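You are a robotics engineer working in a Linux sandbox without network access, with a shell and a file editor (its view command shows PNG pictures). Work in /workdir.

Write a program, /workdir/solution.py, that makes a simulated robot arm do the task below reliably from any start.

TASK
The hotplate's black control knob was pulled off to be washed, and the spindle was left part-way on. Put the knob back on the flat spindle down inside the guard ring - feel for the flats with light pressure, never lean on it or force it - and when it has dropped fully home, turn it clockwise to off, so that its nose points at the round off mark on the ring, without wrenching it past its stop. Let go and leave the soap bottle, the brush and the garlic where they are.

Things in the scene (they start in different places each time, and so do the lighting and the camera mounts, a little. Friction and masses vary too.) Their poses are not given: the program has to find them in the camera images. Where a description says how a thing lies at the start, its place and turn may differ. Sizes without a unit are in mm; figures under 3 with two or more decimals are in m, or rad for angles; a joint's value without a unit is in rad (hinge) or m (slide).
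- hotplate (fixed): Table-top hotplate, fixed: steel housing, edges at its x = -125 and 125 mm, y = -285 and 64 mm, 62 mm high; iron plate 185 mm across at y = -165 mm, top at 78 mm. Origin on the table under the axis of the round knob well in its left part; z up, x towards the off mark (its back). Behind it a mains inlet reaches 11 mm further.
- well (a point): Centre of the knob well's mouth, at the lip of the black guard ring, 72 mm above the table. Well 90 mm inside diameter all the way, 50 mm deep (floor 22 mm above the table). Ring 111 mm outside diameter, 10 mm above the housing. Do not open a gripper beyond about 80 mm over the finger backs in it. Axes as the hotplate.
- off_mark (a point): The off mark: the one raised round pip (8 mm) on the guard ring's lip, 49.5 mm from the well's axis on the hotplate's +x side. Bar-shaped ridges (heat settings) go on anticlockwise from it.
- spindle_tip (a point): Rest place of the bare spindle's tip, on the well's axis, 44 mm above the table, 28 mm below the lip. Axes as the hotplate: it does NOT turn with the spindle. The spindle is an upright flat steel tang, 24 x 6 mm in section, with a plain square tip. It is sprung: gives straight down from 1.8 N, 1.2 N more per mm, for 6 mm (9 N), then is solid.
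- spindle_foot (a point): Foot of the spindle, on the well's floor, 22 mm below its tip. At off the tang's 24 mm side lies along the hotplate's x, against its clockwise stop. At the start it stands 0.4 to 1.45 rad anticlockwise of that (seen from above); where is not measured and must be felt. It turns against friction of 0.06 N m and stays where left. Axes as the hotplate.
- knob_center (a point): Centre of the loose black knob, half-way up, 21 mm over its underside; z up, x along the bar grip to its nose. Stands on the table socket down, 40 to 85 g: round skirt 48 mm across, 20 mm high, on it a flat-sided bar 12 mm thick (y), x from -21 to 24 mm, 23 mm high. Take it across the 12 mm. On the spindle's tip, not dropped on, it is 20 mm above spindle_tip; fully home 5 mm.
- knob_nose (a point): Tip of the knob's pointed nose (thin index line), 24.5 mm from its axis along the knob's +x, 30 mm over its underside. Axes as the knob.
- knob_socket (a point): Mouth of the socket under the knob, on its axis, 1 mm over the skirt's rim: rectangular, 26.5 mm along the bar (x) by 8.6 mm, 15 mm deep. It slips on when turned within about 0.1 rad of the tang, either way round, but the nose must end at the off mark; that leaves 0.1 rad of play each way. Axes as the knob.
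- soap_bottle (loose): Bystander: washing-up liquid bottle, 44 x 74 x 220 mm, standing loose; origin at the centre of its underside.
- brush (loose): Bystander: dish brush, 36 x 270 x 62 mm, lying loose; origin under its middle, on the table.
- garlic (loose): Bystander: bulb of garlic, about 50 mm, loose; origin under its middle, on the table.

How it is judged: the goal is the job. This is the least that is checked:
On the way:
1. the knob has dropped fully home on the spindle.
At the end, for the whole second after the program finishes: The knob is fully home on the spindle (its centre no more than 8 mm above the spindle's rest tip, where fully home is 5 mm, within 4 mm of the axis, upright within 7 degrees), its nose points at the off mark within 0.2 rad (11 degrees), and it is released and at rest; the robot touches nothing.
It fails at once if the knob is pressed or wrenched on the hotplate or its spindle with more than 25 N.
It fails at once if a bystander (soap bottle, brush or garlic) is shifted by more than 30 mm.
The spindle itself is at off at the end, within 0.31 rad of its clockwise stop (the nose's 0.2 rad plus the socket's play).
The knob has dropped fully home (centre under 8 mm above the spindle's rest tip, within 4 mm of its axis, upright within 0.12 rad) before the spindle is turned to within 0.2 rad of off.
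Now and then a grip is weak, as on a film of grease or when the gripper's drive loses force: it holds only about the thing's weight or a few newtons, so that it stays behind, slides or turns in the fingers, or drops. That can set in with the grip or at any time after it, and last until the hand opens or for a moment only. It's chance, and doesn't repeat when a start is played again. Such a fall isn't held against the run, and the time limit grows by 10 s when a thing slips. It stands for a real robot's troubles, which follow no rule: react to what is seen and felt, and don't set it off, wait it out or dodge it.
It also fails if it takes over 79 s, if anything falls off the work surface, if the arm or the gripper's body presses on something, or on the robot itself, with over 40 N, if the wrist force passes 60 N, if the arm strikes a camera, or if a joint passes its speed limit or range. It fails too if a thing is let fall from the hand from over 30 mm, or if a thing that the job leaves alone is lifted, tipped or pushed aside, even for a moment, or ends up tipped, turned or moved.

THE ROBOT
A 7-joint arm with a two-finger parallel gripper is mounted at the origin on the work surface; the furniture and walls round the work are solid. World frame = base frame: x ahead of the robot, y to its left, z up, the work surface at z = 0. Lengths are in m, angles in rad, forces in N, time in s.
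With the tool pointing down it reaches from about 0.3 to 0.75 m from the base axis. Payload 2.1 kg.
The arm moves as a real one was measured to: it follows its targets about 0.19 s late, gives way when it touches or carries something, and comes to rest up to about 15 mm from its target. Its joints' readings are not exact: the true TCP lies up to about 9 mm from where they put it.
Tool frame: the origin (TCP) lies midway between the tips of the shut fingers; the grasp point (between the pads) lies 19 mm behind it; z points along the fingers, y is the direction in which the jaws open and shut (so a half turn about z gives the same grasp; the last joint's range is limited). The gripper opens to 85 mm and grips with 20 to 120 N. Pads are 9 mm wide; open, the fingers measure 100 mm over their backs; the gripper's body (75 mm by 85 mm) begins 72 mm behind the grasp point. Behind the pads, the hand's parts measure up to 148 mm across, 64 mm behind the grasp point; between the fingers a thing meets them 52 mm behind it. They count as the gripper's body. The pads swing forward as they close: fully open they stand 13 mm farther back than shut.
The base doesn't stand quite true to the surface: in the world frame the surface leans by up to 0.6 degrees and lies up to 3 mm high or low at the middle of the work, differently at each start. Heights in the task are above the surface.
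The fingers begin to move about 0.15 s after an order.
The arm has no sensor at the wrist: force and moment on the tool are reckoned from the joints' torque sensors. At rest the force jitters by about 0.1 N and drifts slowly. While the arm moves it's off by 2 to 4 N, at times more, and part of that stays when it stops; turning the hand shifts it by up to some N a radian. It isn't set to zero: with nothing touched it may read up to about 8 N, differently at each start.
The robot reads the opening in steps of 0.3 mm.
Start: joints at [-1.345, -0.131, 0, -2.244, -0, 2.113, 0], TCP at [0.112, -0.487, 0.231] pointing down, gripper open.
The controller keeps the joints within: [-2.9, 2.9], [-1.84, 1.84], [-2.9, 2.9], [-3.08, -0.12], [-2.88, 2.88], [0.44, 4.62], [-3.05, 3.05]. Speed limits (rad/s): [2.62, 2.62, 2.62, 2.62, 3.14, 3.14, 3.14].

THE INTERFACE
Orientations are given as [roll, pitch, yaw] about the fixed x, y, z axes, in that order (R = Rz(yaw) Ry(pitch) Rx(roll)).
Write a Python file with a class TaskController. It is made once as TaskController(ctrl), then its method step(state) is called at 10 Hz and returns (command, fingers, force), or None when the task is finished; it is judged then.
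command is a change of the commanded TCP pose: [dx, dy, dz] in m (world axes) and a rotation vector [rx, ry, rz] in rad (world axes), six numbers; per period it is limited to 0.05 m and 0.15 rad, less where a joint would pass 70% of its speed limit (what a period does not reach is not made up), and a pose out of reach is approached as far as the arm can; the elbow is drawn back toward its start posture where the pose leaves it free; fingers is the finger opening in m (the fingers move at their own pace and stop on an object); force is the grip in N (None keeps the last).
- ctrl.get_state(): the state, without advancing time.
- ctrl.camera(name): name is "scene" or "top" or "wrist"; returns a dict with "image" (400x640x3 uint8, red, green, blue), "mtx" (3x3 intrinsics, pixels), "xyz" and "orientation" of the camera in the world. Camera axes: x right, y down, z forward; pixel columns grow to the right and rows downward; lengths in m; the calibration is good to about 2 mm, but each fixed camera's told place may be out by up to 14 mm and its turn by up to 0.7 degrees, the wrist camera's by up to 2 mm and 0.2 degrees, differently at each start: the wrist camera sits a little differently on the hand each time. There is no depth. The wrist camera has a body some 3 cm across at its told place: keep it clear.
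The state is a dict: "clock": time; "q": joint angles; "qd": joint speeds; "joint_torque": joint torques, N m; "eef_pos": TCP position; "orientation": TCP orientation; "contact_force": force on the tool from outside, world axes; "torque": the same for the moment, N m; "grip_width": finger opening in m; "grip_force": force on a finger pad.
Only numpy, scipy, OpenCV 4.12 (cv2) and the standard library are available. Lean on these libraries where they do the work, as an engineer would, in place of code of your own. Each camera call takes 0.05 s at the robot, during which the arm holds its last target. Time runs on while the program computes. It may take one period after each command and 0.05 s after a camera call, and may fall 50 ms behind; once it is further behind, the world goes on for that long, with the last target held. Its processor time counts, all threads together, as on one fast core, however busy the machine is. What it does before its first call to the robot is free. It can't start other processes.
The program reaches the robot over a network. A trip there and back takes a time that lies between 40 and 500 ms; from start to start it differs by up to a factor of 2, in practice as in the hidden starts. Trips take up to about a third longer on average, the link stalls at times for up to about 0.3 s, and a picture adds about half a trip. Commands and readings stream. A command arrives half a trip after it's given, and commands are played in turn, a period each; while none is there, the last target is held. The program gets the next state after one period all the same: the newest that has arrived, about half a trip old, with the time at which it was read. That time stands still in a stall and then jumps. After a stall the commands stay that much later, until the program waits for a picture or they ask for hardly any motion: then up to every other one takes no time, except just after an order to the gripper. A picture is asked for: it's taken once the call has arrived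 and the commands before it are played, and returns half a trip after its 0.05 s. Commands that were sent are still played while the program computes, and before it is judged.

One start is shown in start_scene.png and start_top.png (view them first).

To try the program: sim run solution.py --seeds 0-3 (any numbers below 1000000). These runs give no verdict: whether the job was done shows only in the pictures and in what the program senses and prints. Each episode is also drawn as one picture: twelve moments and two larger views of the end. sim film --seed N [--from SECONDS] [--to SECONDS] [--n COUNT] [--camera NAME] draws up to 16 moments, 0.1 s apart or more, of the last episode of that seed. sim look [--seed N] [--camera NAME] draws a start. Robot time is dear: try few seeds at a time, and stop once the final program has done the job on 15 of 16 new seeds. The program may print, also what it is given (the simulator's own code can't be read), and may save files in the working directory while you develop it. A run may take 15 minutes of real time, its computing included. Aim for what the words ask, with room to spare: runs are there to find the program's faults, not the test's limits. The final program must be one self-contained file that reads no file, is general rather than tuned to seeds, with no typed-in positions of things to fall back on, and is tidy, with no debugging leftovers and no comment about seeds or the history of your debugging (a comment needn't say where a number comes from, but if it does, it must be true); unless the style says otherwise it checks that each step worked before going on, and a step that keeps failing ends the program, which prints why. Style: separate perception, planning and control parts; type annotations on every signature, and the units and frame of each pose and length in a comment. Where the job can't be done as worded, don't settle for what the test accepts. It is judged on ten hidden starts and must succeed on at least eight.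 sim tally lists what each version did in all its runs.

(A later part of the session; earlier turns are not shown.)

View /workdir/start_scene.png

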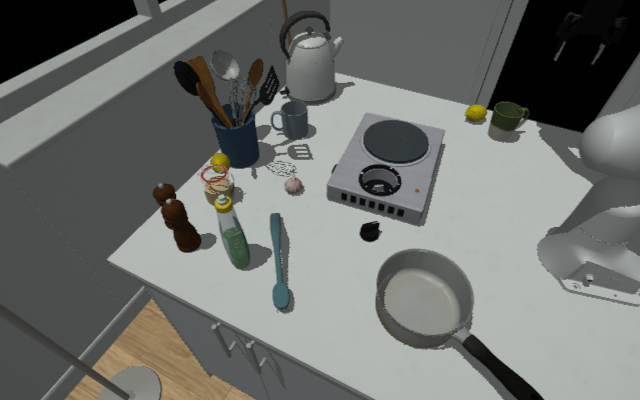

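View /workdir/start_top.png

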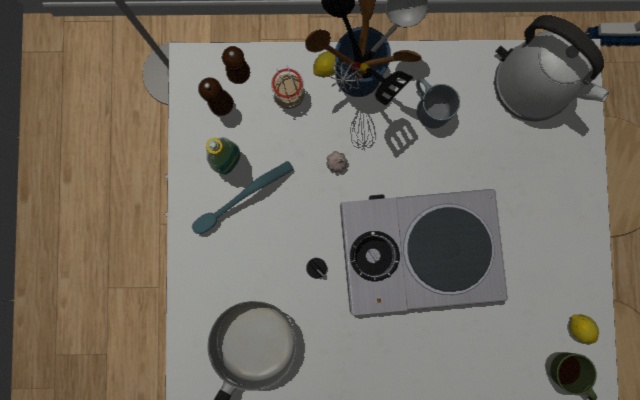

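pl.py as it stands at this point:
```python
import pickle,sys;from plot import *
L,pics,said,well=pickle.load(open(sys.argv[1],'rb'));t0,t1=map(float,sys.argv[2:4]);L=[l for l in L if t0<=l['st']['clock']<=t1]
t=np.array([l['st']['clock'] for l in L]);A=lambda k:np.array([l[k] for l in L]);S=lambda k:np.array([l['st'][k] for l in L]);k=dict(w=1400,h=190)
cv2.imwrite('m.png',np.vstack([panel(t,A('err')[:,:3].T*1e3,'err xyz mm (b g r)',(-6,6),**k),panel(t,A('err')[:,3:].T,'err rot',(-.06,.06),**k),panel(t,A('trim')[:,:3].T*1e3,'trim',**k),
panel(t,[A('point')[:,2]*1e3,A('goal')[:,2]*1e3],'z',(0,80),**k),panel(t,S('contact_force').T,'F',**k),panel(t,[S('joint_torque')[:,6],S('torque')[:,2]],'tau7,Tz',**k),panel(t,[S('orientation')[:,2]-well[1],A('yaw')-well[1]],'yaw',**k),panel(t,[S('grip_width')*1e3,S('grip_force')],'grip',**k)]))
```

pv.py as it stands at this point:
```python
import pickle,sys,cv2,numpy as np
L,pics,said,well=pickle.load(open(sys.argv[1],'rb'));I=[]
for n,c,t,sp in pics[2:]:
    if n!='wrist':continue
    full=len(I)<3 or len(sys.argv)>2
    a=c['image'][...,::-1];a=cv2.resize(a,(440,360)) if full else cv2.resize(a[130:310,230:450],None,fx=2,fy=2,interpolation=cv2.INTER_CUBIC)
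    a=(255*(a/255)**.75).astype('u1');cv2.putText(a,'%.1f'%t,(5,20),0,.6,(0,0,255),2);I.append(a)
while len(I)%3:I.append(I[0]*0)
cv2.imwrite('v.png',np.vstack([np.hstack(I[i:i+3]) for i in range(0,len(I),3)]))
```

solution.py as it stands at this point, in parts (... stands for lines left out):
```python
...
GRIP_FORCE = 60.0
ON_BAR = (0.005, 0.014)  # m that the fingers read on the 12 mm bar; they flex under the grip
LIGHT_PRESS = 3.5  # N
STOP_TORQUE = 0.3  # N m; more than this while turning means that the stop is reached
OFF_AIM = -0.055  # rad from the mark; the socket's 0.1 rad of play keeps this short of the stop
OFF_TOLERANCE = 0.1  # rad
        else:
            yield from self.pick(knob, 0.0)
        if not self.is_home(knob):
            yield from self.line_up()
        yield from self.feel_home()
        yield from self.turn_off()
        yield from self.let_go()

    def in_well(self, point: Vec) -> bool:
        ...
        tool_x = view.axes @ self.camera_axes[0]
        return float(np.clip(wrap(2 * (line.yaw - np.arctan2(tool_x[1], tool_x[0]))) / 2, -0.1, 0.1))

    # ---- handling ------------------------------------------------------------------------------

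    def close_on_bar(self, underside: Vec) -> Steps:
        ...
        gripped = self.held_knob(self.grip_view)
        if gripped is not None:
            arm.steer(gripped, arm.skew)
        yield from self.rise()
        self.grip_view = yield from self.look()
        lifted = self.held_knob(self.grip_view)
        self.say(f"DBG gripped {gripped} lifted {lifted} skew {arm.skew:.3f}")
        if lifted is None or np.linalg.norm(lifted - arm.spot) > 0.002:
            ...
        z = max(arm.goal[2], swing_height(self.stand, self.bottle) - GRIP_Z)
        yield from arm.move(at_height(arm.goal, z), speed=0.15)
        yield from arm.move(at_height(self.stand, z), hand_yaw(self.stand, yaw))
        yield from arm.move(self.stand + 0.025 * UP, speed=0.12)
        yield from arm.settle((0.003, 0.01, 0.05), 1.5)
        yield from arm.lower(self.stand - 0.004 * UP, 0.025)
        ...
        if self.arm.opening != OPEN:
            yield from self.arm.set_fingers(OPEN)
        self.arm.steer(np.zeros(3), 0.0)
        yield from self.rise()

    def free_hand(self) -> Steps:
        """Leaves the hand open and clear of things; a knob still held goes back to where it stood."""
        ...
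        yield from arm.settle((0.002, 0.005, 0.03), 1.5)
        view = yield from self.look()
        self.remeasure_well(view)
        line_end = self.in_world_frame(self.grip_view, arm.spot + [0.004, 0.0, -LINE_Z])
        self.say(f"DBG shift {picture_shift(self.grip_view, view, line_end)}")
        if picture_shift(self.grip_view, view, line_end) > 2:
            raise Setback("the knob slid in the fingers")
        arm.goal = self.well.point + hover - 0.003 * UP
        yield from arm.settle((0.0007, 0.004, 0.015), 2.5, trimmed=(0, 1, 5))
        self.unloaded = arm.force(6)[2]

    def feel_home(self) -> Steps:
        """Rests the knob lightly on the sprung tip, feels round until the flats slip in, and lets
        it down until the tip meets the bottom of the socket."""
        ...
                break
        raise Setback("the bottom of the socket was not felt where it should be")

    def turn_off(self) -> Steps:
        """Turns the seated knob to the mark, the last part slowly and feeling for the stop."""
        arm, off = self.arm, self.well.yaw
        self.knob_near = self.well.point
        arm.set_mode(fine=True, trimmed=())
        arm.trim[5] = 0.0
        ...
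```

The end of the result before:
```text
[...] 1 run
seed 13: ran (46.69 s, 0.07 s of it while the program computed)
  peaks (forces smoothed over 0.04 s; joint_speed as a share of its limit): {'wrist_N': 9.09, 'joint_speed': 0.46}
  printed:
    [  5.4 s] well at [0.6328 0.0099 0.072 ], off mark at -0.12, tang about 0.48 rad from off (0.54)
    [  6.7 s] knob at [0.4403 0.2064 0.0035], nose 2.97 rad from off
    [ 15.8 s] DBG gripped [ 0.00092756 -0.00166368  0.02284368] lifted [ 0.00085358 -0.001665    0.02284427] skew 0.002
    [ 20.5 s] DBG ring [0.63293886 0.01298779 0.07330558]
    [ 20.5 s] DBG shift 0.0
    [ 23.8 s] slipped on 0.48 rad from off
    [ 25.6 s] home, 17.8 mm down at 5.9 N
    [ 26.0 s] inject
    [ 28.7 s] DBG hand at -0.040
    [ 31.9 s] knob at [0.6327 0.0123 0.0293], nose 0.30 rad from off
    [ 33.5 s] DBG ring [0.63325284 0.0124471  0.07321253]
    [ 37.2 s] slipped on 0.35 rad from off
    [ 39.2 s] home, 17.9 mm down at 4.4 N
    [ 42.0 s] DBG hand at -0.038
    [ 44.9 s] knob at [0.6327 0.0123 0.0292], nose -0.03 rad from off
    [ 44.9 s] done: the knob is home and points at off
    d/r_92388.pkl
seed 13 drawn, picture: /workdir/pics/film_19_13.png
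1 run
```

```bash
cd /workdir; sim film --seed 11 --from 17.8 --to 22.3 --n 16 --camera wrist; python3 pl.py d/r_86516.pkl 18 40; python3 pv.py d/r_87215.pkl f
```

View /workdir/pics/part_0_11.png

View /workdir/m.png

View /workdir/v.png

```text
picture: /workdir/pics/part_1_11.png
```

```text
The path /workdir/pics/part_0_11.png does not exist. Please provide a valid path.
```

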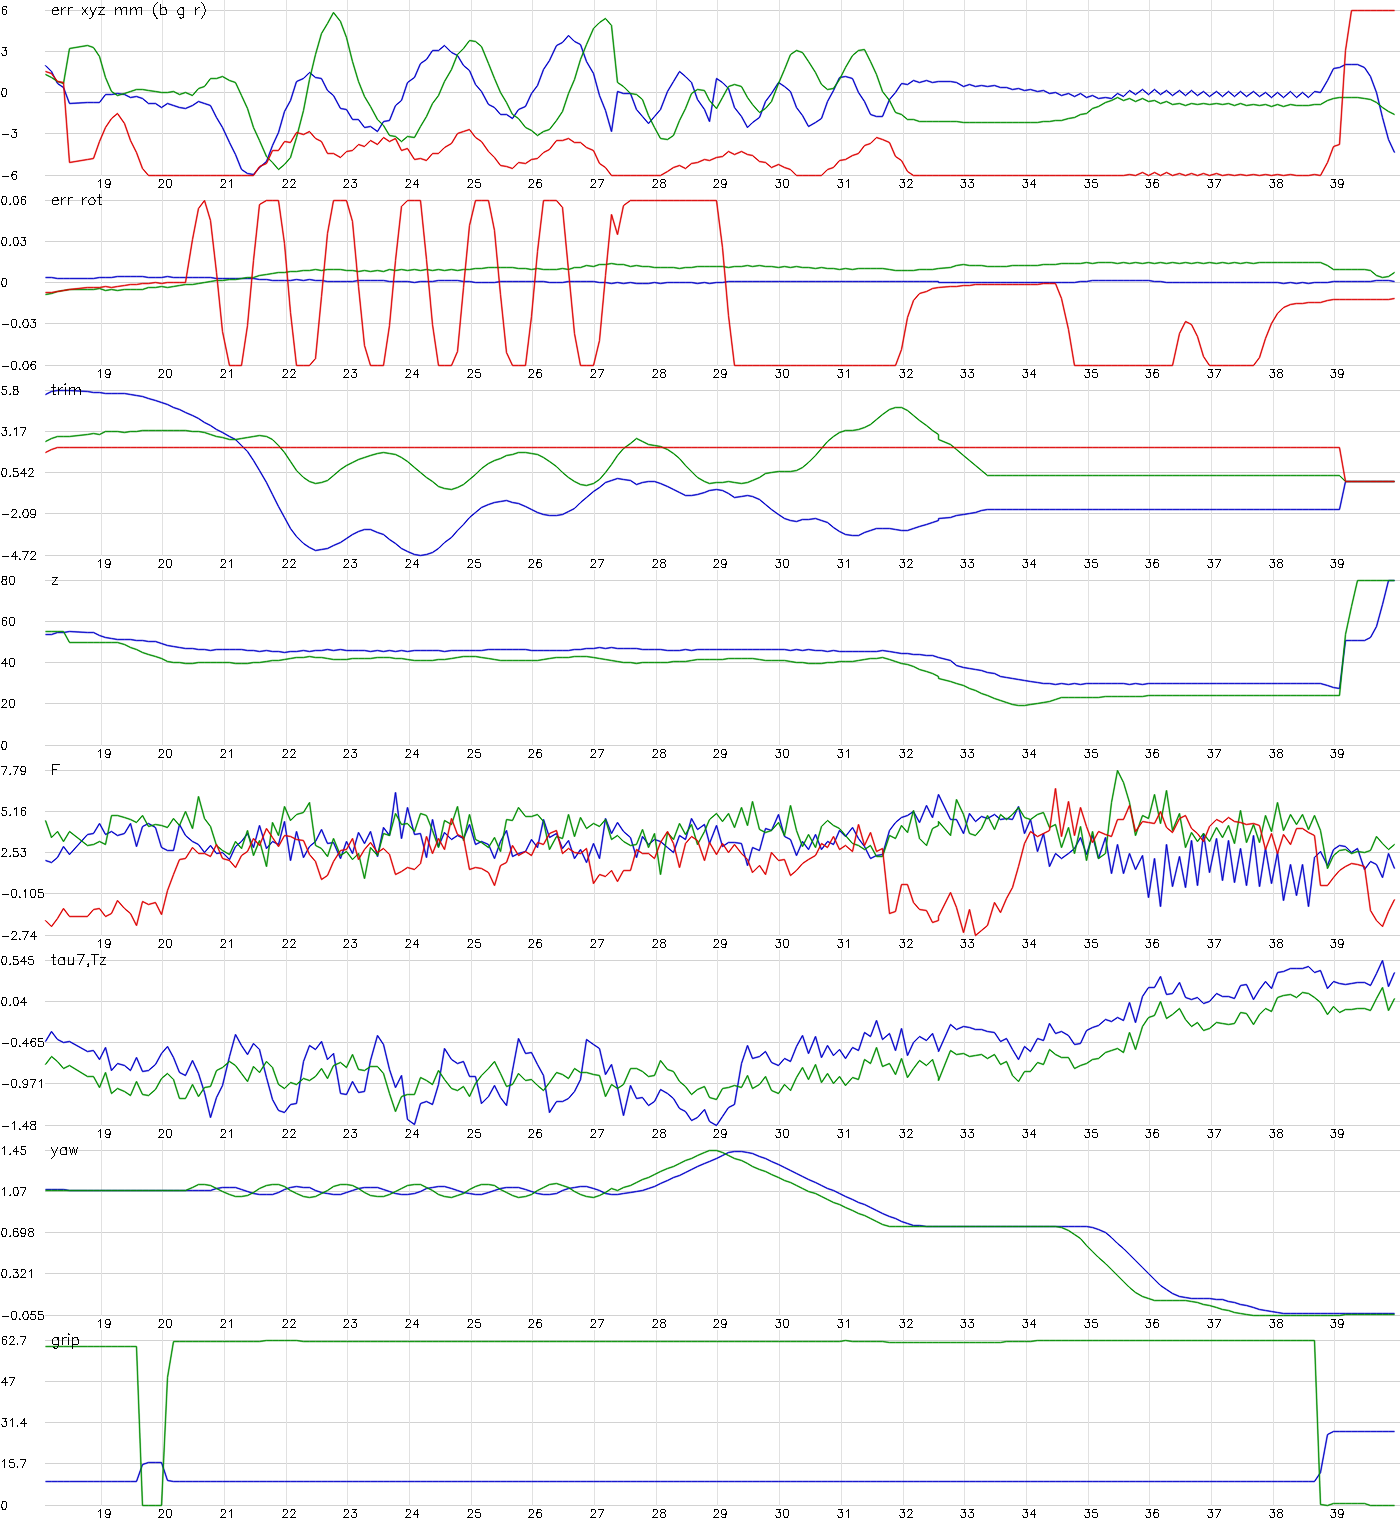

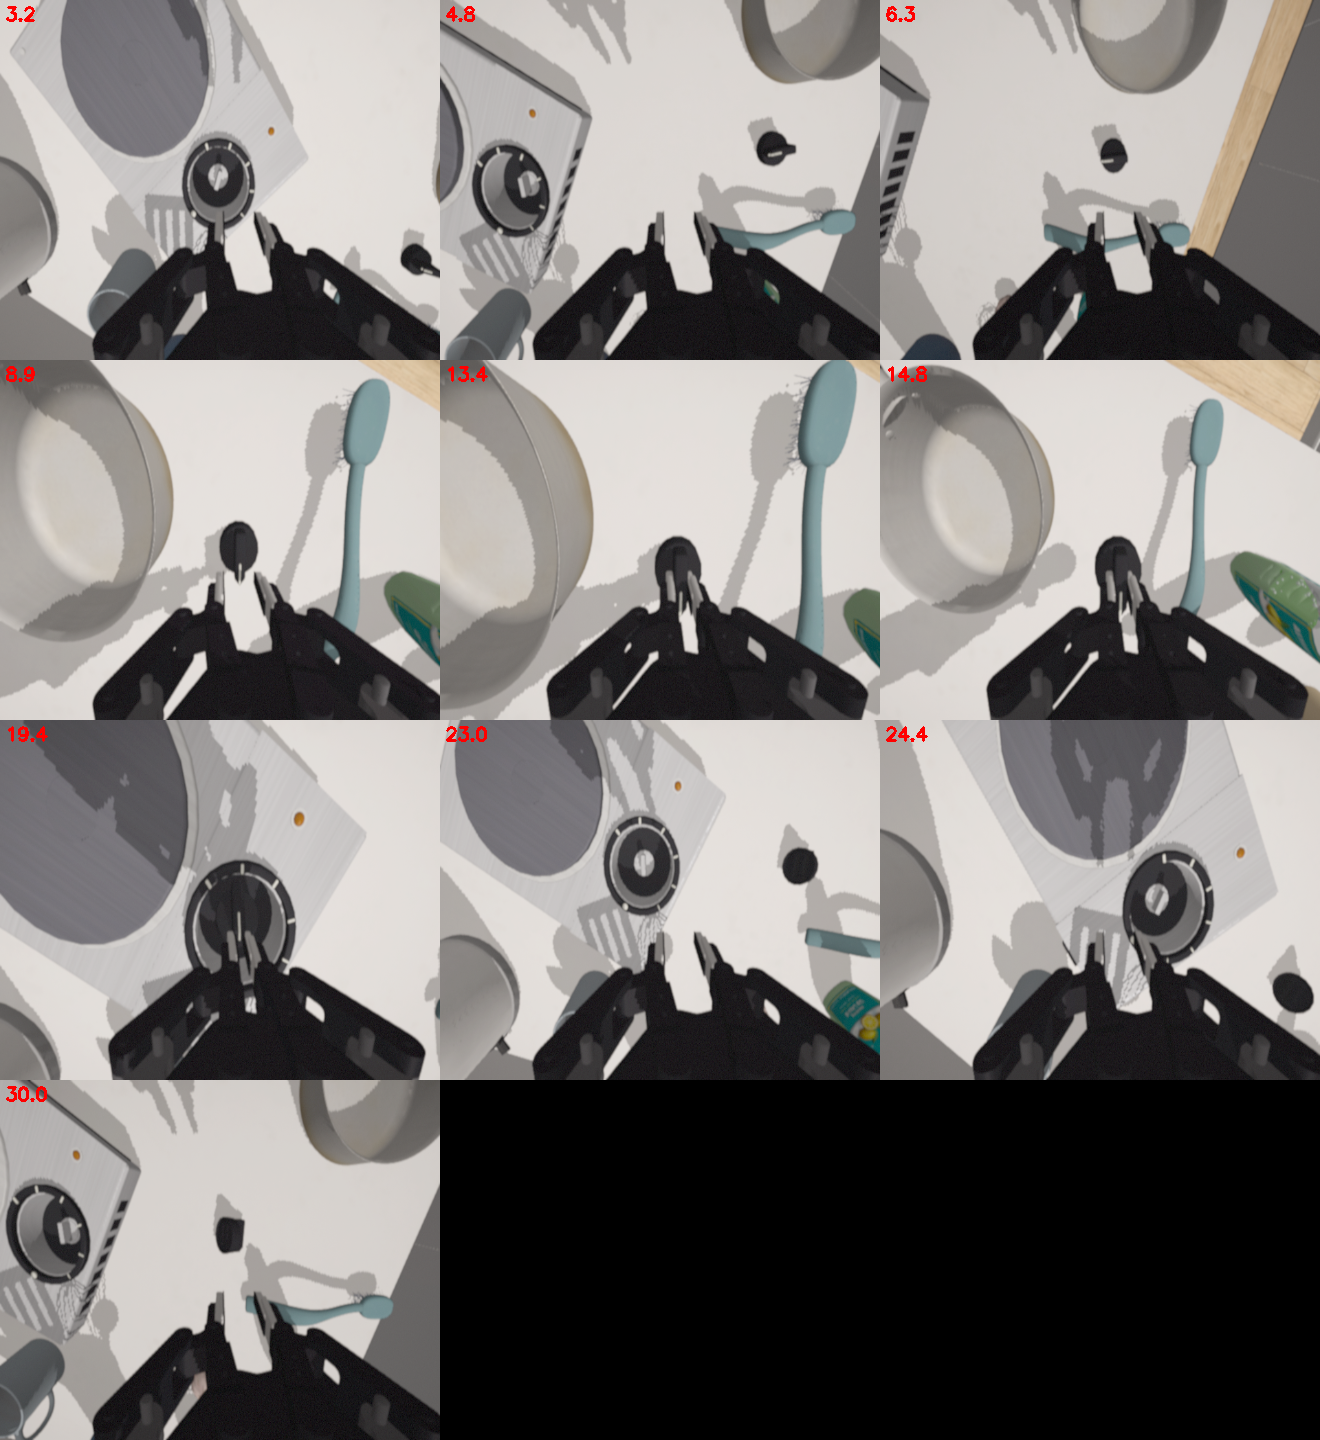

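```bash
cd /workdir; python3 - <<'E'
exec(open('ed.py').read())
s=''.join(l for l in s.splitlines(True) if 'DBG' not in l)
between("        line_end = self.in_world_frame(self.grip_view","        arm.goal = self.well.point + hover","        self.check_grip(view)\n")
rep("    # ---- handling",'''    def check_grip(self, view: View) -> None:
        """The inner end of the index line shows a slip even against the black well."""
        line_end = self.in_world_frame(self.grip_view, self.arm.spot + [0.004, 0.0, -LINE_Z])
        if picture_shift(self.grip_view, view, line_end) > 2:
            raise Setback("the knob slid in the fingers")

    # ---- handling''')
between("    def feel_home","    def turn_off",'''    def press_lightly(self) -> tuple[float, float]:
        """One step of force control; returns the force (N) and how far the knob is past the tip (m)."""
        arm = self.arm
        press = arm.force(2)[2] - self.unloaded
        arm.goal[2] -= PERIOD * np.clip(0.012 * (1 - press / LIGHT_PRESS), -0.02, 0.012)
        return press, self.well.point[2] + ON_TIP - arm.point[2]

    def feel_for_flats(self) -> Steps:
        """Lets the knob down lightly on the sprung tip and feels round until the flats slip in."""
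        arm = self.arm
        search, touching = search_pattern(self.tang), 0
        for _ in range(250):
            press, depth = self.press_lightly()
            if depth > 0.009:  # the bare tip gives only 6 mm, and that at 9 N
                self.tang, self.knob_near = arm.yaw - self.well.yaw, self.well.point
                self.say(f"slipped on {self.tang:.2f} rad from off")
                return
            touching = touching + 1 if press > 0.5 * LIGHT_PRESS else 0
            if touching == 30:
                self.check_grip((yield from self.look()))
            if touching >= 2:
                offset, angle = next(search, (None, None))
                if offset is None:
                    break
                arm.goal, arm.yaw = at_height(self.well.point + offset, arm.goal[2]), self.well.yaw + angle
            arm.set_mode(fine=True, trimmed=(0, 1, 5))
            yield from arm.tick()
        raise Setback("the flats were not found")

    def seat(self) -> Steps:
        """Lets the knob down the tang until the tip meets the bottom of the socket."""
        arm = self.arm
        arm.set_mode(fine=True, trimmed=())
        recent: deque[tuple[float, float]] = deque(maxlen=5)
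        for _ in range(45):
            yield from arm.tick()
            recent.append(self.press_lightly())
            press, depth = np.mean(recent, axis=0)
            stalled = len(recent) == recent.maxlen and recent[-1][1] - recent[0][1] < 0.0006
            if stalled and press > 0.7 * LIGHT_PRESS and depth > SOCKET_DEPTH - 0.003:
                self.say(f"home, {depth * 1e3:.1f} mm down at {press:.1f} N")
                return
            if depth > SOCKET_DEPTH + 0.012:
                break
        yield from self.let_go()  # it is on the tang, and its weight takes it home
        raise Setback("the bottom of the socket was not felt where it should be")

''')
rep("""            yield from self.line_up()
        yield from self.feel_home()
""","""            yield from self.line_up()
            yield from self.feel_for_flats()
        yield from self.seat()
""")
rep("""        arm, off = self.arm, self.well.yaw
        self.knob_near = self.well.point
""","""        arm, off = self.arm, self.well.yaw
""")
rep("""        yield from self.rise()
        yaw = self.arm.yaw
""","""        # A knob that has shifted may hang low, so it is carried higher than usual.
        yield from self.arm.move(at_height(self.arm.goal, max(self.arm.goal[2], CARRY_Z)), speed=0.1)
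        yield from self.arm.wait(0.3)
        yaw = self.arm.yaw
""")
rep("""        yield from arm.move(self.stand + 0.025 * UP, speed=0.12)""","""        yield from arm.move(self.stand + 0.035 * UP, speed=0.12)""")
rep("STOP_TORQUE = 0.3","STOP_TORQUE = 0.4")
save()
E
sed -n '/^# Planning/,$p' solution.py; awk 'length>120' solution.py
```

```text
# Planning
# ================================================================================================

LOOK_Z = 0.18  # TCP height (m, world) for looking about; the hand's body then clears the bottle
CARRY_Z = 0.115  # TCP height (m, world) at which a held knob clears the hotplate
GRIP_Z = SKIRT_TOP + 0.004  # TCP height (m) above the knob's underside when it is held
ABOVE_BAR = BAR_TOP + 0.025  # TCP height (m) above the knob's underside for a close look
YAW_REACH = 2.9  # rad that the hand may turn either way from pointing away from the base
PARK = np.array([0.3, -0.3, 0.23])  # TCP (m, world) that leaves the overhead view free
CAMERA_XY = np.array([-0.074, 0.018])  # wrist camera, m, tool frame
BOTTLE_MARGIN = 0.015  # m


def hand_yaw(point: Vec, yaw: float) -> float:
    """Yaw (rad, world), plus whole turns, as the last joint takes it over point (m, world)."""
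    outward = float(np.arctan2(point[1], point[0]))
    return outward + wrap(yaw - outward)


def grasp_room(point: Vec, yaw: float, bottle: Vec) -> float:
    """Gap (m) to the bottle for a grasp at point (m, world) with this hand yaw (rad, world);
    minus infinity where the last joint cannot turn that far."""
    if abs(wrap(yaw - np.arctan2(point[1], point[0]))) > YAW_REACH:
        return -np.inf
    local = turned(bottle - point, yaw) * [1, -1]  # m, tool frame
    linkage = np.linalg.norm(np.maximum(np.abs(local) - [0.02, 0.066], 0)) - 0.035
    camera = np.linalg.norm(local - CAMERA_XY) - 0.045
    return float(min(linkage, camera, BOTTLE_MARGIN))


def plan_pre_turn(knob: Pose, bottle: Vec) -> float | None:
    """The knob can only be turned to off with the hand's +x towards its nose.  Where that grasp
    is blocked, the heading (rad, world) to which to turn it first with the opposite grasp."""
    if grasp_room(knob.point, knob.yaw, bottle) >= grasp_room(knob.point, knob.yaw + np.pi, bottle) - 0.003:
        return None

    def merit(turn: float) -> float:
        yaws = knob.yaw + turn + np.array([-0.3, 0.0, 0.3, np.pi])
        return min(grasp_room(knob.point, yaw, bottle) for yaw in yaws) - 0.001 * abs(turn)

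    return knob.yaw + max(np.arange(-3.0, 3.0, 0.1), key=merit)


def swing_height(point: Vec, bottle: Vec) -> float:
    """TCP height (m, world) at which the hand may turn freely over point (m, world)."""
    return LOOK_Z if level_distance(point, bottle) < 0.16 else CARRY_Z


def tang_viewpoint(well: Pose, bottle: Vec) -> tuple[Vec, float]:
    """TCP (m, world) and yaw (rad, world) from which the camera sees the tang's flat side at
    about 40 degrees, beside the fingers, with the hand clear of the bottle and the base."""
    def pose(side: float) -> tuple[Vec, float]:
        yaw = side - 1.95
        return at_height(well.point + 0.26 * heading(side) - CAMERA_XY[0] * heading(yaw), LOOK_Z), yaw

    def merit(side: float) -> float:
        tcp, _ = pose(side)
        room = min(level_distance(tcp, bottle) - 0.16, np.hypot(tcp[0], tcp[1]) - 0.34, 0.0)
        return room - 0.01 * abs(side - well.yaw - 2.35)

    return pose(max(well.yaw + np.arange(1.8, 3.3, 0.05), key=merit))


def well_viewpoint(well: Pose, nose: float) -> tuple[Vec, float]:
    """TCP (m, world) and yaw (rad, world) that put the camera beside a knob in the well whose nose
    has that heading (rad, world), on the side nearer the base.  The index line then runs aslant
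    across the pixels, which shows its direction best."""
    def pose(side: int) -> tuple[Vec, float]:
        yaw = nose - 0.45 * side
        camera = well.point + 0.11 * heading(nose + 1.8 * side)
        tcp = camera - pointing_down(yaw).apply([*CAMERA_XY, 0.0])
        return at_height(tcp, CARRY_Z + 0.01), yaw

    return min(pose(1), pose(-1), key=lambda each: level_distance(each[0], PARK))


def search_pattern(first_guess: float) -> Iterator[tuple[Vec, float]]:
    """Socket offsets from the well's axis (m, world) and nose angles from off (rad), one per
    period: first a rosette with a slight wiggle, then turns through the tang's whole range."""
    for tick in range(70):
        radius = min(0.0004 * tick, 0.0028 + 0.001 * np.sin(0.11 * tick))
        yield radius * heading(0.3 * tick), first_guess + 0.06 * np.sin(0.55 * tick)
    angle, ends = first_guess, sorted(TANG_RANGE, key=lambda end: abs(end - first_guess))
    for end in (*ends, first_guess):
        for tick, angle in enumerate(np.linspace(angle, end, int(abs(end - angle) / 0.025) + 2)):
            yield 0.0015 * heading(0.6 * tick), angle


def support_height(point: Vec, well: Pose) -> float:
    """Height (m, world) of the table or the hotplate under point (m, world)."""
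    local = turned(point - well.point, well.yaw)
    table = well.point[2] - LIP_Z
    if np.hypot(local[0], local[1] + PLATE_DISTANCE) < PLATE_RADIUS:
        return table + PLATE_Z
    return table + HOUSING_Z * bool(np.all((local > HOUSING_BOX[0]) & (local < HOUSING_BOX[1])))


# ================================================================================================
# Control
# ================================================================================================

OPEN = 0.028  # m; narrow, because the knob may stand close to other things
GRIP_FORCE = 60.0
ON_BAR = (0.005, 0.014)  # m that the fingers read on the 12 mm bar; they flex under the grip
LIGHT_PRESS = 3.5  # N
STOP_TORQUE = 0.4  # N m; more than this while turning means that the stop is reached
OFF_AIM = -0.055  # rad from the mark; the socket's 0.1 rad of play keeps this short of the stop
OFF_TOLERANCE = 0.1  # rad


class Arm:
    """Steers a point and a heading fixed in the hand, with the fingers pointing down.

    The joints stick, so in fine mode a small dither keeps them sliding while an integrator
    trims away the error that is left.
    """

    LAG = 4  # periods from setting a goal to reading its effect
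    DITHER = (0.0035, 0.0012, 0.005)  # m: away from the base, sideways, up

    def __init__(self, state: dict[str, Any]) -> None:
        self.loads: deque[Vec] = deque(maxlen=8)  # force (N) and moment (N m) on the tool, world
        self.spot = np.zeros(3)  # the steered point, m, tool frame
        self.skew = 0.0  # rad by which the steered heading lies anticlockwise of the tool's +x
        self.read(state)
        self.goal = self.tcp.copy()  # for the steered point, m, world
        self.yaw = float(state["orientation"][2])  # goal, rad, world, not wrapped
        self.trim = np.zeros(6)  # m and rad, world
        self.trim_gain = np.zeros(6)  # 1/s
        self.dither = 0  # sign of the next dither step; 0 is off
        self.opening = OPEN  # m
        self.holding = False
        self.lost_at: Vec | None = None  # where a held thing went missing, m, world
        self.past_goals = deque([(self.goal.copy(), self.yaw)], maxlen=self.LAG)
        self.sent = (self.tcp.copy(), self.attitude)  # commanded TCP (m, world) and rotation

    def read(self, state: dict[str, Any]) -> None:
        self.state = state
        self.tcp = np.asarray(state["eef_pos"], float)  # m, world
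        self.attitude = Rotation.from_euler("xyz", state["orientation"])  # tool to world
        self.loads.append(np.r_[state["contact_force"], state["torque"]])

    @property
    def point(self) -> Vec:
        """Where the steered point is (m, world)."""
        return self.tcp + self.attitude.apply(self.spot)

    def force(self, periods: int) -> Vec:
        """Mean force reading (N, world) over the last periods."""
        return np.mean(list(self.loads)[-periods:], axis=0)[:3]

    def twist(self, periods: int) -> float:
        """Mean reading of the moment about the vertical (N m) over the last periods."""
        return float(np.mean(list(self.loads)[-periods:], axis=0)[5])

    def error(self, goal: Vec, yaw: float) -> Vec:
        """From the present pose to a goal (m, rad, world): shift and rotation vector."""
        return np.r_[goal - self.point, (pointing_down(yaw - self.skew) * self.attitude.inv()).as_rotvec()]

    def steer(self, spot: Vec, skew: float) -> None:
        """Steer another point (m, tool frame) and heading (rad from the tool's +x), without moving."""
        shift, turn = pointing_down(self.yaw - self.skew).apply(spot - self.spot), skew - self.skew
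        self.goal, self.yaw, self.spot, self.skew = self.goal + shift, self.yaw + turn, spot, skew
        self.past_goals = deque(((goal + shift, yaw + turn) for goal, yaw in self.past_goals), maxlen=self.LAG)

    def set_mode(self, fine: bool, trimmed: Sequence[int] = range(6)) -> None:
        """In fine mode, dither and trim the listed axes (x, y, z, then the turns about them)."""
        self.dither = (self.dither or 1) if fine else 0
        self.trim_gain = fine * np.isin(np.arange(6), trimmed) * np.array([1.5, 1.5, 1.5, 0.6, 0.6, 1.2])

    def command(self) -> Vec:
        """This period's change of the commanded TCP pose (m, rad, world)."""
        error = np.clip(self.error(*self.past_goals[0]), [-0.005] * 3 + [-0.03] * 3, [0.005] * 3 + [0.03] * 3)
        limit = np.array([0.015] * 3 + [0.04] * 3)
        self.trim = np.clip(self.trim + PERIOD * self.trim_gain * error, -limit, limit)
        self.past_goals.append((self.goal.copy(), self.yaw))
        self.dither = -self.dither
        outward = Rotation.from_euler("z", np.arctan2(self.tcp[1], self.tcp[0]))
        attitude = pointing_down(self.yaw - self.skew)
        tcp = self.goal - attitude.apply(self.spot) + self.trim[:3] + self.dither * outward.apply(self.DITHER)
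        shift = tcp - self.sent[0]
        turn = (Rotation.from_rotvec(self.trim[3:]) * attitude * self.sent[1].inv()).as_rotvec()
        shift *= min(1.0, 0.049 / (np.linalg.norm(shift) + 1e-12))
        turn *= min(1.0, 0.149 / (np.linalg.norm(turn) + 1e-12))
        self.sent = (self.sent[0] + shift, Rotation.from_rotvec(turn) * self.sent[1])
        return np.r_[shift, turn]

    def tick(self) -> Steps:
        """One period, with a check that what is held is still there."""
        yield
        if self.holding and self.state["grip_width"] < ON_BAR[0]:
            self.holding, self.lost_at = False, self.point
            raise Setback("the knob slipped out of the fingers")

    def wait(self, seconds: float) -> Steps:
        for _ in range(round(seconds / PERIOD)):
            yield from self.tick()

    def glide(self, goal: Vec, yaw: float, speed: float, turn_rate: float) -> Iterator[None]:
        """Advances the goal (m, rad, world) along a straight line, at most at m/s and rad/s."""
        start, start_yaw = self.goal.copy(), self.yaw
        cruise = max(np.linalg.norm(goal - start) / speed, abs(yaw - start_yaw) / turn_rate, PERIOD)
        ramp = int(np.clip(cruise / PERIOD / 2, 1, 5))
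        pace = np.convolve(np.ones(int(np.ceil(cruise / PERIOD))), np.ones(ramp))
        for share in np.cumsum(pace) / pace.sum():
            self.goal, self.yaw = start + share * (goal - start), start_yaw + share * (yaw - start_yaw)
            yield

    def move(self, goal: Vec, yaw: float | None = None, speed: float = 0.3) -> Steps:
        """Free move to goal (m, world) and yaw (rad, world)."""
        self.set_mode(fine=False)
        self.trim *= 0
        for _ in self.glide(goal, self.yaw if yaw is None else yaw, speed, 1.4):
            yield from self.tick()

    def come_to_rest(self) -> Steps:
        """Waits until the hand has nearly stopped."""
        yield from self.wait(0.3)
        for _ in range(12):
            tcp, attitude = self.tcp, self.attitude
            yield from self.tick()
            if np.linalg.norm(self.tcp - tcp) < 0.002 and (self.attitude * attitude.inv()).magnitude() < 0.02:
                return

    def settle(self, tolerance: Sequence[float], seconds: float, trimmed: Sequence[int] = range(6)) -> Steps:
        """Trims until the level, height (m) and yaw (rad) errors stay within tolerance, or time is up."""
        self.set_mode(fine=True, trimmed=trimmed)
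        errors: deque[Vec] = deque(maxlen=4)
        for _ in range(round(seconds / PERIOD)):
            yield from self.tick()
            error = self.error(self.goal, self.yaw)
            errors.append(np.abs([np.hypot(error[0], error[1]), error[2], error[5]]))
            if len(errors) == errors.maxlen and np.all(np.mean(errors, axis=0) < tolerance):
                return

    def lower(self, goal: Vec, speed: float) -> Steps:
        """Fine descent to goal (m, world) that stops at a firm touch; returns whether it touched."""
        self.set_mode(fine=True, trimmed=(0, 1, 3, 4, 5))
        unloaded = self.force(4)[2]
        for _ in self.glide(goal, self.yaw, speed, 1.0):
            yield from self.tick()
            if self.force(2)[2] - unloaded > 5.0:
                self.goal[2] = self.point[2]
                return True
        return False

    def set_fingers(self, opening: float) -> Steps:
        """Orders an opening (m) and waits until the fingers have stopped."""
        self.opening, self.holding = opening, False
        self.set_mode(fine=False)
        yield from self.wait(0.5)
        widths: deque[float] = deque(maxlen=3)
        for _ in range(15):
            yield from self.tick()
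            widths.append(self.state["grip_width"])
            if len(widths) == widths.maxlen and np.ptp(widths) < 0.0005:
                return


class TaskController:
    """Looks where the knob is, does what is still to be done, and looks again."""

    MAX_ROUNDS = 7

    def __init__(self, ctrl: Any) -> None:
        self.ctrl = ctrl
        self.job = self.run()
        self.arm: Arm | None = None
        self.camera_origin: Vec  # wrist camera, m, tool frame
        self.camera_axes: Vec  # wrist camera to tool
        self.overhead_error: Vec  # to add to places seen from overhead, m, world
        self.well: Pose
        self.bottle: Vec  # its collar, m, world
        self.tang: float  # best guess of the tang's angle from off, rad
        self.knob_near: Vec  # where to look for the knob first, m, world
        self.stand: Vec  # where the loose knob last stood, m, world
        self.grip_view: View  # the knob as it was measured in the hand
        self.unloaded: float  # upward force reading with nothing touched, N

    def step(self, state: dict[str, Any]) -> tuple[Vec, float, float] | None:
        if self.arm is None:
            self.arm = Arm(state)
        else:
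            self.arm.read(state)
        try:
            next(self.job)
        except StopIteration:
            return None
        except GiveUp as reason:
            self.say(f"giving up: {reason}")
            return None
        return self.arm.command(), self.arm.opening, GRIP_FORCE

    def say(self, text: str) -> None:
        print(f"[{self.arm.state['clock']:5.1f} s] {text}")

    def run(self) -> Steps:
        self.survey()
        yield from self.inspect_well()
        for rounds_left in range(self.MAX_ROUNDS, -1, -1):
            try:
                yield from self.free_hand()
< truncated lines 303-365 >
...    wrist, to_tool = View(self.ctrl.camera("wrist")), self.arm.attitude.inv()
        self.camera_origin = to_tool.apply(wrist.origin - self.arm.tcp)
        self.camera_axes = to_tool.as_matrix() @ wrist.axes
        top = View(self.ctrl.camera("top"))
        self.well, self.bottle = spot_hotplate(top), spot_bottle(top)
        self.knob_near, score = spot_knob(top, work_area(SKIRT_TOP))
        if self.well is None or self.bottle is None or score < 0.3:
            raise GiveUp("the hotplate, the knob or the bottle is not to be seen from overhead")

    def inspect_well(self) -> Steps:
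        """Measures the well and its off mark, and takes a first guess at the tang's angle."""
        rough = self.well
        for turn in (0.9, 1.3, 0.5):
            view = yield from self.look_from(at_height(rough.point, LOOK_Z), rough.yaw + turn, speed=0.35)
            lip = spot_ring(view, level_grid(rough.point, (0.11, 0.11), 0.002))
            lip = None if lip is None else fit_outline(view, lip, RING_PROFILE, near_side=False)
            off = None if lip is None else find_off_mark(view, Pose(lip, rough.yaw))
            if off is not None:
                break
        else:
            raise GiveUp("the guard ring or its off mark is not to be seen from the wrist")
        self.well = Pose(lip, off)
        self.overhead_error = at_height(lip - rough.point, 0.0)
        self.knob_near, self.bottle = self.knob_near + self.overhead_error, self.bottle + self.overhead_error

        view = yield from self.look_from(*tang_viewpoint(self.well, self.bottle))
        angle, contrast = find_tang(view, Pose(self.lip_in(view), off))
        self.tang = angle if contrast > 0.1 else float(np.mean(TANG_RANGE))
        self.say(f"well at {lip.round(4)}, off mark at {off:.2f}, tang about {self.tang:.2f} rad from off ({contrast:.2f})")

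    def lip_in(self, view: View) -> Vec:
        """Centre of the lip (m, world) as a slanting view has it, or else as it was last measured."""
        seen = fit_outline(view, self.well.point, RING_PROFILE, near_side=False, fit_height=False)
        return self.well.point if seen is None else seen

    def remeasure_well(self, view: View) -> None:
        """Measures the ring from close above, where the arm's errors are those of the fitting."""
        lip = fit_outline(view, self.well.point, RING_PROFILE, near_side=False)
        if lip is None or np.linalg.norm(lip - self.well.point) > 0.012:
            raise Setback("the guard ring is not to be seen where it was")
        self.well.point = lip

    def find_knob(self) -> Steps:
        """The knob's pose: sought where it was last, then in the well, then from overhead."""
        began_in_well = self.in_well(self.knob_near)
        knob = None if began_in_well else (yield from self.look_round(self.knob_near))
        if knob is None:
            view = yield from self.look_from(*well_viewpoint(self.well, self.well.yaw + self.tang))
            knob = knob_in_well(view, self.lip_in(view))
        if knob is None and began_in_well:
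            knob = yield from self.look_round(self.knob_near)
        if knob is None:
            yield from self.arm.move(at_height(self.arm.goal, PARK[2]))
            yield from self.arm.move(PARK, 0.0)
            yield from self.arm.come_to_rest()
            spot, _ = spot_knob(View(self.ctrl.camera("top")), work_area(SKIRT_TOP))
            knob = yield from self.look_round(spot + self.overhead_error)
        if knob is None:
            raise GiveUp("the knob is not to be found standing upright")
        self.say(f"knob at {knob.point.round(4)}, nose {wrap(knob.yaw - self.well.yaw):.2f} rad from off")
        return knob

    def look_round(self, place: Vec) -> Steps:
        """Pose of the knob if it stands on the table or the hotplate near place (m, world)."""
        yaw = 0.3
        view = yield from self.look_from(at_height(place + 0.025 * heading(yaw), LOOK_Z), yaw)
        table = self.well.point[2] - LIP_Z
        for z in (table, table + HOUSING_Z):
            spot, _ = spot_knob(view, level_grid(at_height(place, z + SKIRT_TOP / 2), (0.13, 0.13), 0.002))
            knob = measure_knob(view, view.slide(spot, support_height(spot, self.well) + SKIRT_TOP / 2) - SKIRT_TOP / 2 * UP)
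            if knob is not None:
                return knob
        return None

    def held_knob(self, view: View) -> Vec | None:
        """The held knob's underside (m, tool frame), sought where it is thought to be."""
        seen = fit_outline(view, self.in_world_frame(view, self.arm.spot), SKIRT_PROFILE, True, fit_height=False)
        return None if seen is None else self.in_tool_frame(view, seen)

    def held_skew(self, view: View) -> float:
        """Angle (rad) by which the held bar lies anticlockwise of the tool's x axis in the soft pads."""
        line = find_index_line(view, self.in_world_frame(view, self.arm.spot))
        if line is None:
            return 0.0
        tool_x = view.axes @ self.camera_axes[0]
        return float(np.clip(wrap(2 * (line.yaw - np.arctan2(tool_x[1], tool_x[0]))) / 2, -0.1, 0.1))

    def check_grip(self, view: View) -> None:
        """The inner end of the index line shows a slip even against the black well."""
        line_end = self.in_world_frame(self.grip_view, self.arm.spot + [0.004, 0.0, -LINE_Z])
        if picture_shift(self.grip_view, view, line_end) > 2:
            raise Setback("the knob slid in the fingers")

    # ---- handling ------------------------------------------------------------------------------

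    def close_on_bar(self, underside: Vec) -> Steps:
        """From just above a knob standing at underside (m, world), goes down and grips its bar.
        From then on the arm steers the knob's underside and its bar."""
        arm = self.arm
        arm.goal = at_height(underside, arm.goal[2])
        yield from arm.settle((0.004, 0.01, 0.05), 1.5)
        self.unloaded = arm.force(6)[2]
        if (yield from arm.lower(underside + GRIP_Z * UP, 0.04)):
            raise Setback("the fingers met something on the way down")
        yield from arm.settle((0.0012, 0.001, 0.03), 2.0)
        for _ in range(3):
            yield from arm.set_fingers(0.0)
            if arm.state["grip_force"] > GRIP_FORCE / 3:
                break
            self.say("the grip is weak: taking hold anew")
            yield from arm.set_fingers(OPEN)
        if not ON_BAR[0] < arm.state["grip_width"] < ON_BAR[1]:
            raise Setback("the fingers did not close on the bar")
        arm.holding = True
        arm.steer(np.array([0.0, 0.0, arm.tcp[2] - underside[2]]), 0.0)
        self.grip_view = yield from self.look()
        arm.steer(arm.spot, self.held_skew(self.grip_view))

    def pick(self, knob: Pose, half_turn: float) -> Steps:
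        """Takes the loose knob with the hand's +x at half_turn (0 or pi rad) from its nose, lifts
        it, and measures it in the hand."""
        arm = self.arm
        self.knob_near = knob.point
        swing_z = max(swing_height(knob.point, self.bottle), knob.point[2] + ABOVE_BAR)
        yield from arm.move(at_height(knob.point, swing_z), hand_yaw(knob.point, knob.yaw + half_turn))
        view = yield from self.look_from(knob.point + ABOVE_BAR * UP, arm.yaw, speed=0.15)
        seen = fit_outline(view, knob.point, SKIRT_PROFILE, near_side=True)
        if seen is None or np.linalg.norm(seen - knob.point) > 0.02:
            raise Setback("the knob is not under the fingers")
        self.stand = view.slide(seen, 0.7 * seen[2] + 0.3 * knob.point[2])
        yield from self.close_on_bar(self.stand)
        gripped = self.held_knob(self.grip_view)
        if gripped is not None:
            arm.steer(gripped, arm.skew)
        yield from self.rise()
        self.grip_view = yield from self.look()
        lifted = self.held_knob(self.grip_view)
        if lifted is None or np.linalg.norm(lifted - arm.spot) > 0.002:
            raise Setback("the knob shifted in the fingers")
        arm.steer(lifted, arm.skew)

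    def grip_in_well(self, knob: Pose) -> Steps:
        """Takes a knob that stands on the spindle."""
        angle, height = wrap(knob.yaw - self.well.yaw), knob.point[2] - self.well.point[2]
        if not -0.8 < angle < 2.4:
            raise GiveUp("the knob sits in the well the wrong way round")
        if self.is_home(knob):
            self.tang = angle
        self.knob_near = self.well.point
        yield from self.arm.move(at_height(self.well.point, self.arm.goal[2]), self.well.yaw + angle)
        view = yield from self.look_from(self.well.point + (height + ABOVE_BAR) * UP, self.arm.yaw, speed=0.1)
        self.remeasure_well(view)
        yield from self.close_on_bar(self.well.point + height * UP)

    def rise(self) -> Steps:
        """Straight up to where the hand, and what it holds, may turn and travel."""
        arm = self.arm
        z = swing_height(arm.goal, self.bottle) - GRIP_Z * arm.holding
        if arm.goal[2] < z - 0.001:
            yield from arm.move(at_height(arm.goal, z), speed=0.15)
            yield from arm.wait(0.3)

    def set_down(self, yaw: float) -> Steps:
        """Stands the held knob where it was taken from, with the hand at yaw (rad, world)."""
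        arm = self.arm
        self.knob_near = self.stand
        z = max(arm.goal[2], swing_height(self.stand, self.bottle) - GRIP_Z)
        yield from arm.move(at_height(arm.goal, z), speed=0.15)
        yield from arm.move(at_height(self.stand, z), hand_yaw(self.stand, yaw))
        yield from arm.move(self.stand + 0.035 * UP, speed=0.12)
        yield from arm.settle((0.003, 0.01, 0.05), 1.5)
        yield from arm.lower(self.stand - 0.004 * UP, 0.025)
        yield from arm.wait(0.4)
        yield from self.let_go()

    def let_go(self) -> Steps:
        if self.arm.opening != OPEN:
            yield from self.arm.set_fingers(OPEN)
        self.arm.steer(np.zeros(3), 0.0)
        yield from self.rise()

    def free_hand(self) -> Steps:
        """Leaves the hand open and clear of things; a knob still held goes back to where it stood."""
        if not self.arm.holding:
            yield from self.let_go()
            return
        # A knob that has shifted may hang low, so it is carried higher than usual.
        yield from self.arm.move(at_height(self.arm.goal, max(self.arm.goal[2], CARRY_Z)), speed=0.1)
        yield from self.arm.wait(0.3)
        yaw = self.arm.yaw
        if grasp_room(self.stand, yaw, self.bottle) < BOTTLE_MARGIN:
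            yaw = max(yaw + np.arange(-1.5, 1.5, 0.1), key=lambda y: grasp_room(self.stand, y, self.bottle))
        yield from self.set_down(yaw)

    def line_up(self) -> Steps:
        """Brings the socket just over the spindle's tip."""
        arm = self.arm
        hover = (ON_TIP + 0.009) * UP
        nose = self.well.yaw + self.tang
        yield from arm.move(at_height(self.well.point, max(arm.goal[2], (self.well.point + hover)[2])), nose, speed=0.25)
        yield from arm.wait(0.3)
        yield from arm.move(self.well.point + hover + 0.003 * UP, speed=0.07)
        yield from arm.settle((0.002, 0.005, 0.03), 1.5)
        view = yield from self.look()
        self.remeasure_well(view)
        self.check_grip(view)
        arm.goal = self.well.point + hover - 0.003 * UP
        yield from arm.settle((0.0007, 0.004, 0.015), 2.5, trimmed=(0, 1, 5))
        self.unloaded = arm.force(6)[2]

    def press_lightly(self) -> tuple[float, float]:
        """One step of force control; returns the force (N) and how far the knob is past the tip (m)."""
        arm = self.arm
        press = arm.force(2)[2] - self.unloaded
        arm.goal[2] -= PERIOD * np.clip(0.012 * (1 - press / LIGHT_PRESS), -0.02, 0.012)
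        return press, self.well.point[2] + ON_TIP - arm.point[2]

    def feel_for_flats(self) -> Steps:
        """Lets the knob down lightly on the sprung tip and feels round until the flats slip in."""
        arm = self.arm
        search, touching = search_pattern(self.tang), 0
        for _ in range(250):
            press, depth = self.press_lightly()
            if depth > 0.009:  # the bare tip gives only 6 mm, and that at 9 N
                self.tang, self.knob_near = arm.yaw - self.well.yaw, self.well.point
                self.say(f"slipped on {self.tang:.2f} rad from off")
                return
            touching = touching + 1 if press > 0.5 * LIGHT_PRESS else 0
            if touching == 30:
                self.check_grip((yield from self.look()))
            if touching >= 2:
                offset, angle = next(search, (None, None))
                if offset is None:
                    break
                arm.goal, arm.yaw = at_height(self.well.point + offset, arm.goal[2]), self.well.yaw + angle
            arm.set_mode(fine=True, trimmed=(0, 1, 5))
            yield from arm.tick()
        raise Setback("the flats were not found")

    def seat(self) -> Steps:
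        """Lets the knob down the tang until the tip meets the bottom of the socket."""
        arm = self.arm
        arm.set_mode(fine=True, trimmed=())
        recent: deque[tuple[float, float]] = deque(maxlen=5)
        for _ in range(45):
            yield from arm.tick()
            recent.append(self.press_lightly())
            press, depth = np.mean(recent, axis=0)
            stalled = len(recent) == recent.maxlen and recent[-1][1] - recent[0][1] < 0.0006
            if stalled and press > 0.7 * LIGHT_PRESS and depth > SOCKET_DEPTH - 0.003:
                self.say(f"home, {depth * 1e3:.1f} mm down at {press:.1f} N")
                return
            if depth > SOCKET_DEPTH + 0.012:
                break
        yield from self.let_go()  # it is on the tang, and its weight takes it home
        raise Setback("the bottom of the socket was not felt where it should be")

    def turn_off(self) -> Steps:
        """Turns the seated knob to the mark, the last part slowly and feeling for the stop."""
        arm, off = self.arm, self.well.yaw
        arm.set_mode(fine=True, trimmed=())
        arm.trim[5] = 0.0
        for _ in arm.glide(at_height(self.well.point, arm.goal[2] + 0.001), off + 0.08, 0.01, 0.6):
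            yield from arm.tick()
        yield from arm.wait(0.4)
        self.tang = 0.0
        turning = arm.twist(6)
        for _ in chain(arm.glide(arm.goal, off + OFF_AIM, 0.01, 0.15), range(6)):
            yield from arm.tick()
            if arm.twist(2) - turning > STOP_TORQUE:
                self.say("felt the stop")
                arm.yaw += 0.02 - arm.error(arm.goal, arm.yaw)[5]
                return
        self.say(f"well at {lip.round(4)}, off mark at {off:.2f}, tang about {self.tang:.2f} rad from off ({contrast:.2f})")
            knob = measure_knob(view, view.slide(spot, support_height(spot, self.well) + SKIRT_TOP / 2) - SKIRT_TOP / 2 * UP)
        yield from arm.move(at_height(self.well.point, max(arm.goal[2], (self.well.point + hover)[2])), nose, speed=0.25)
```

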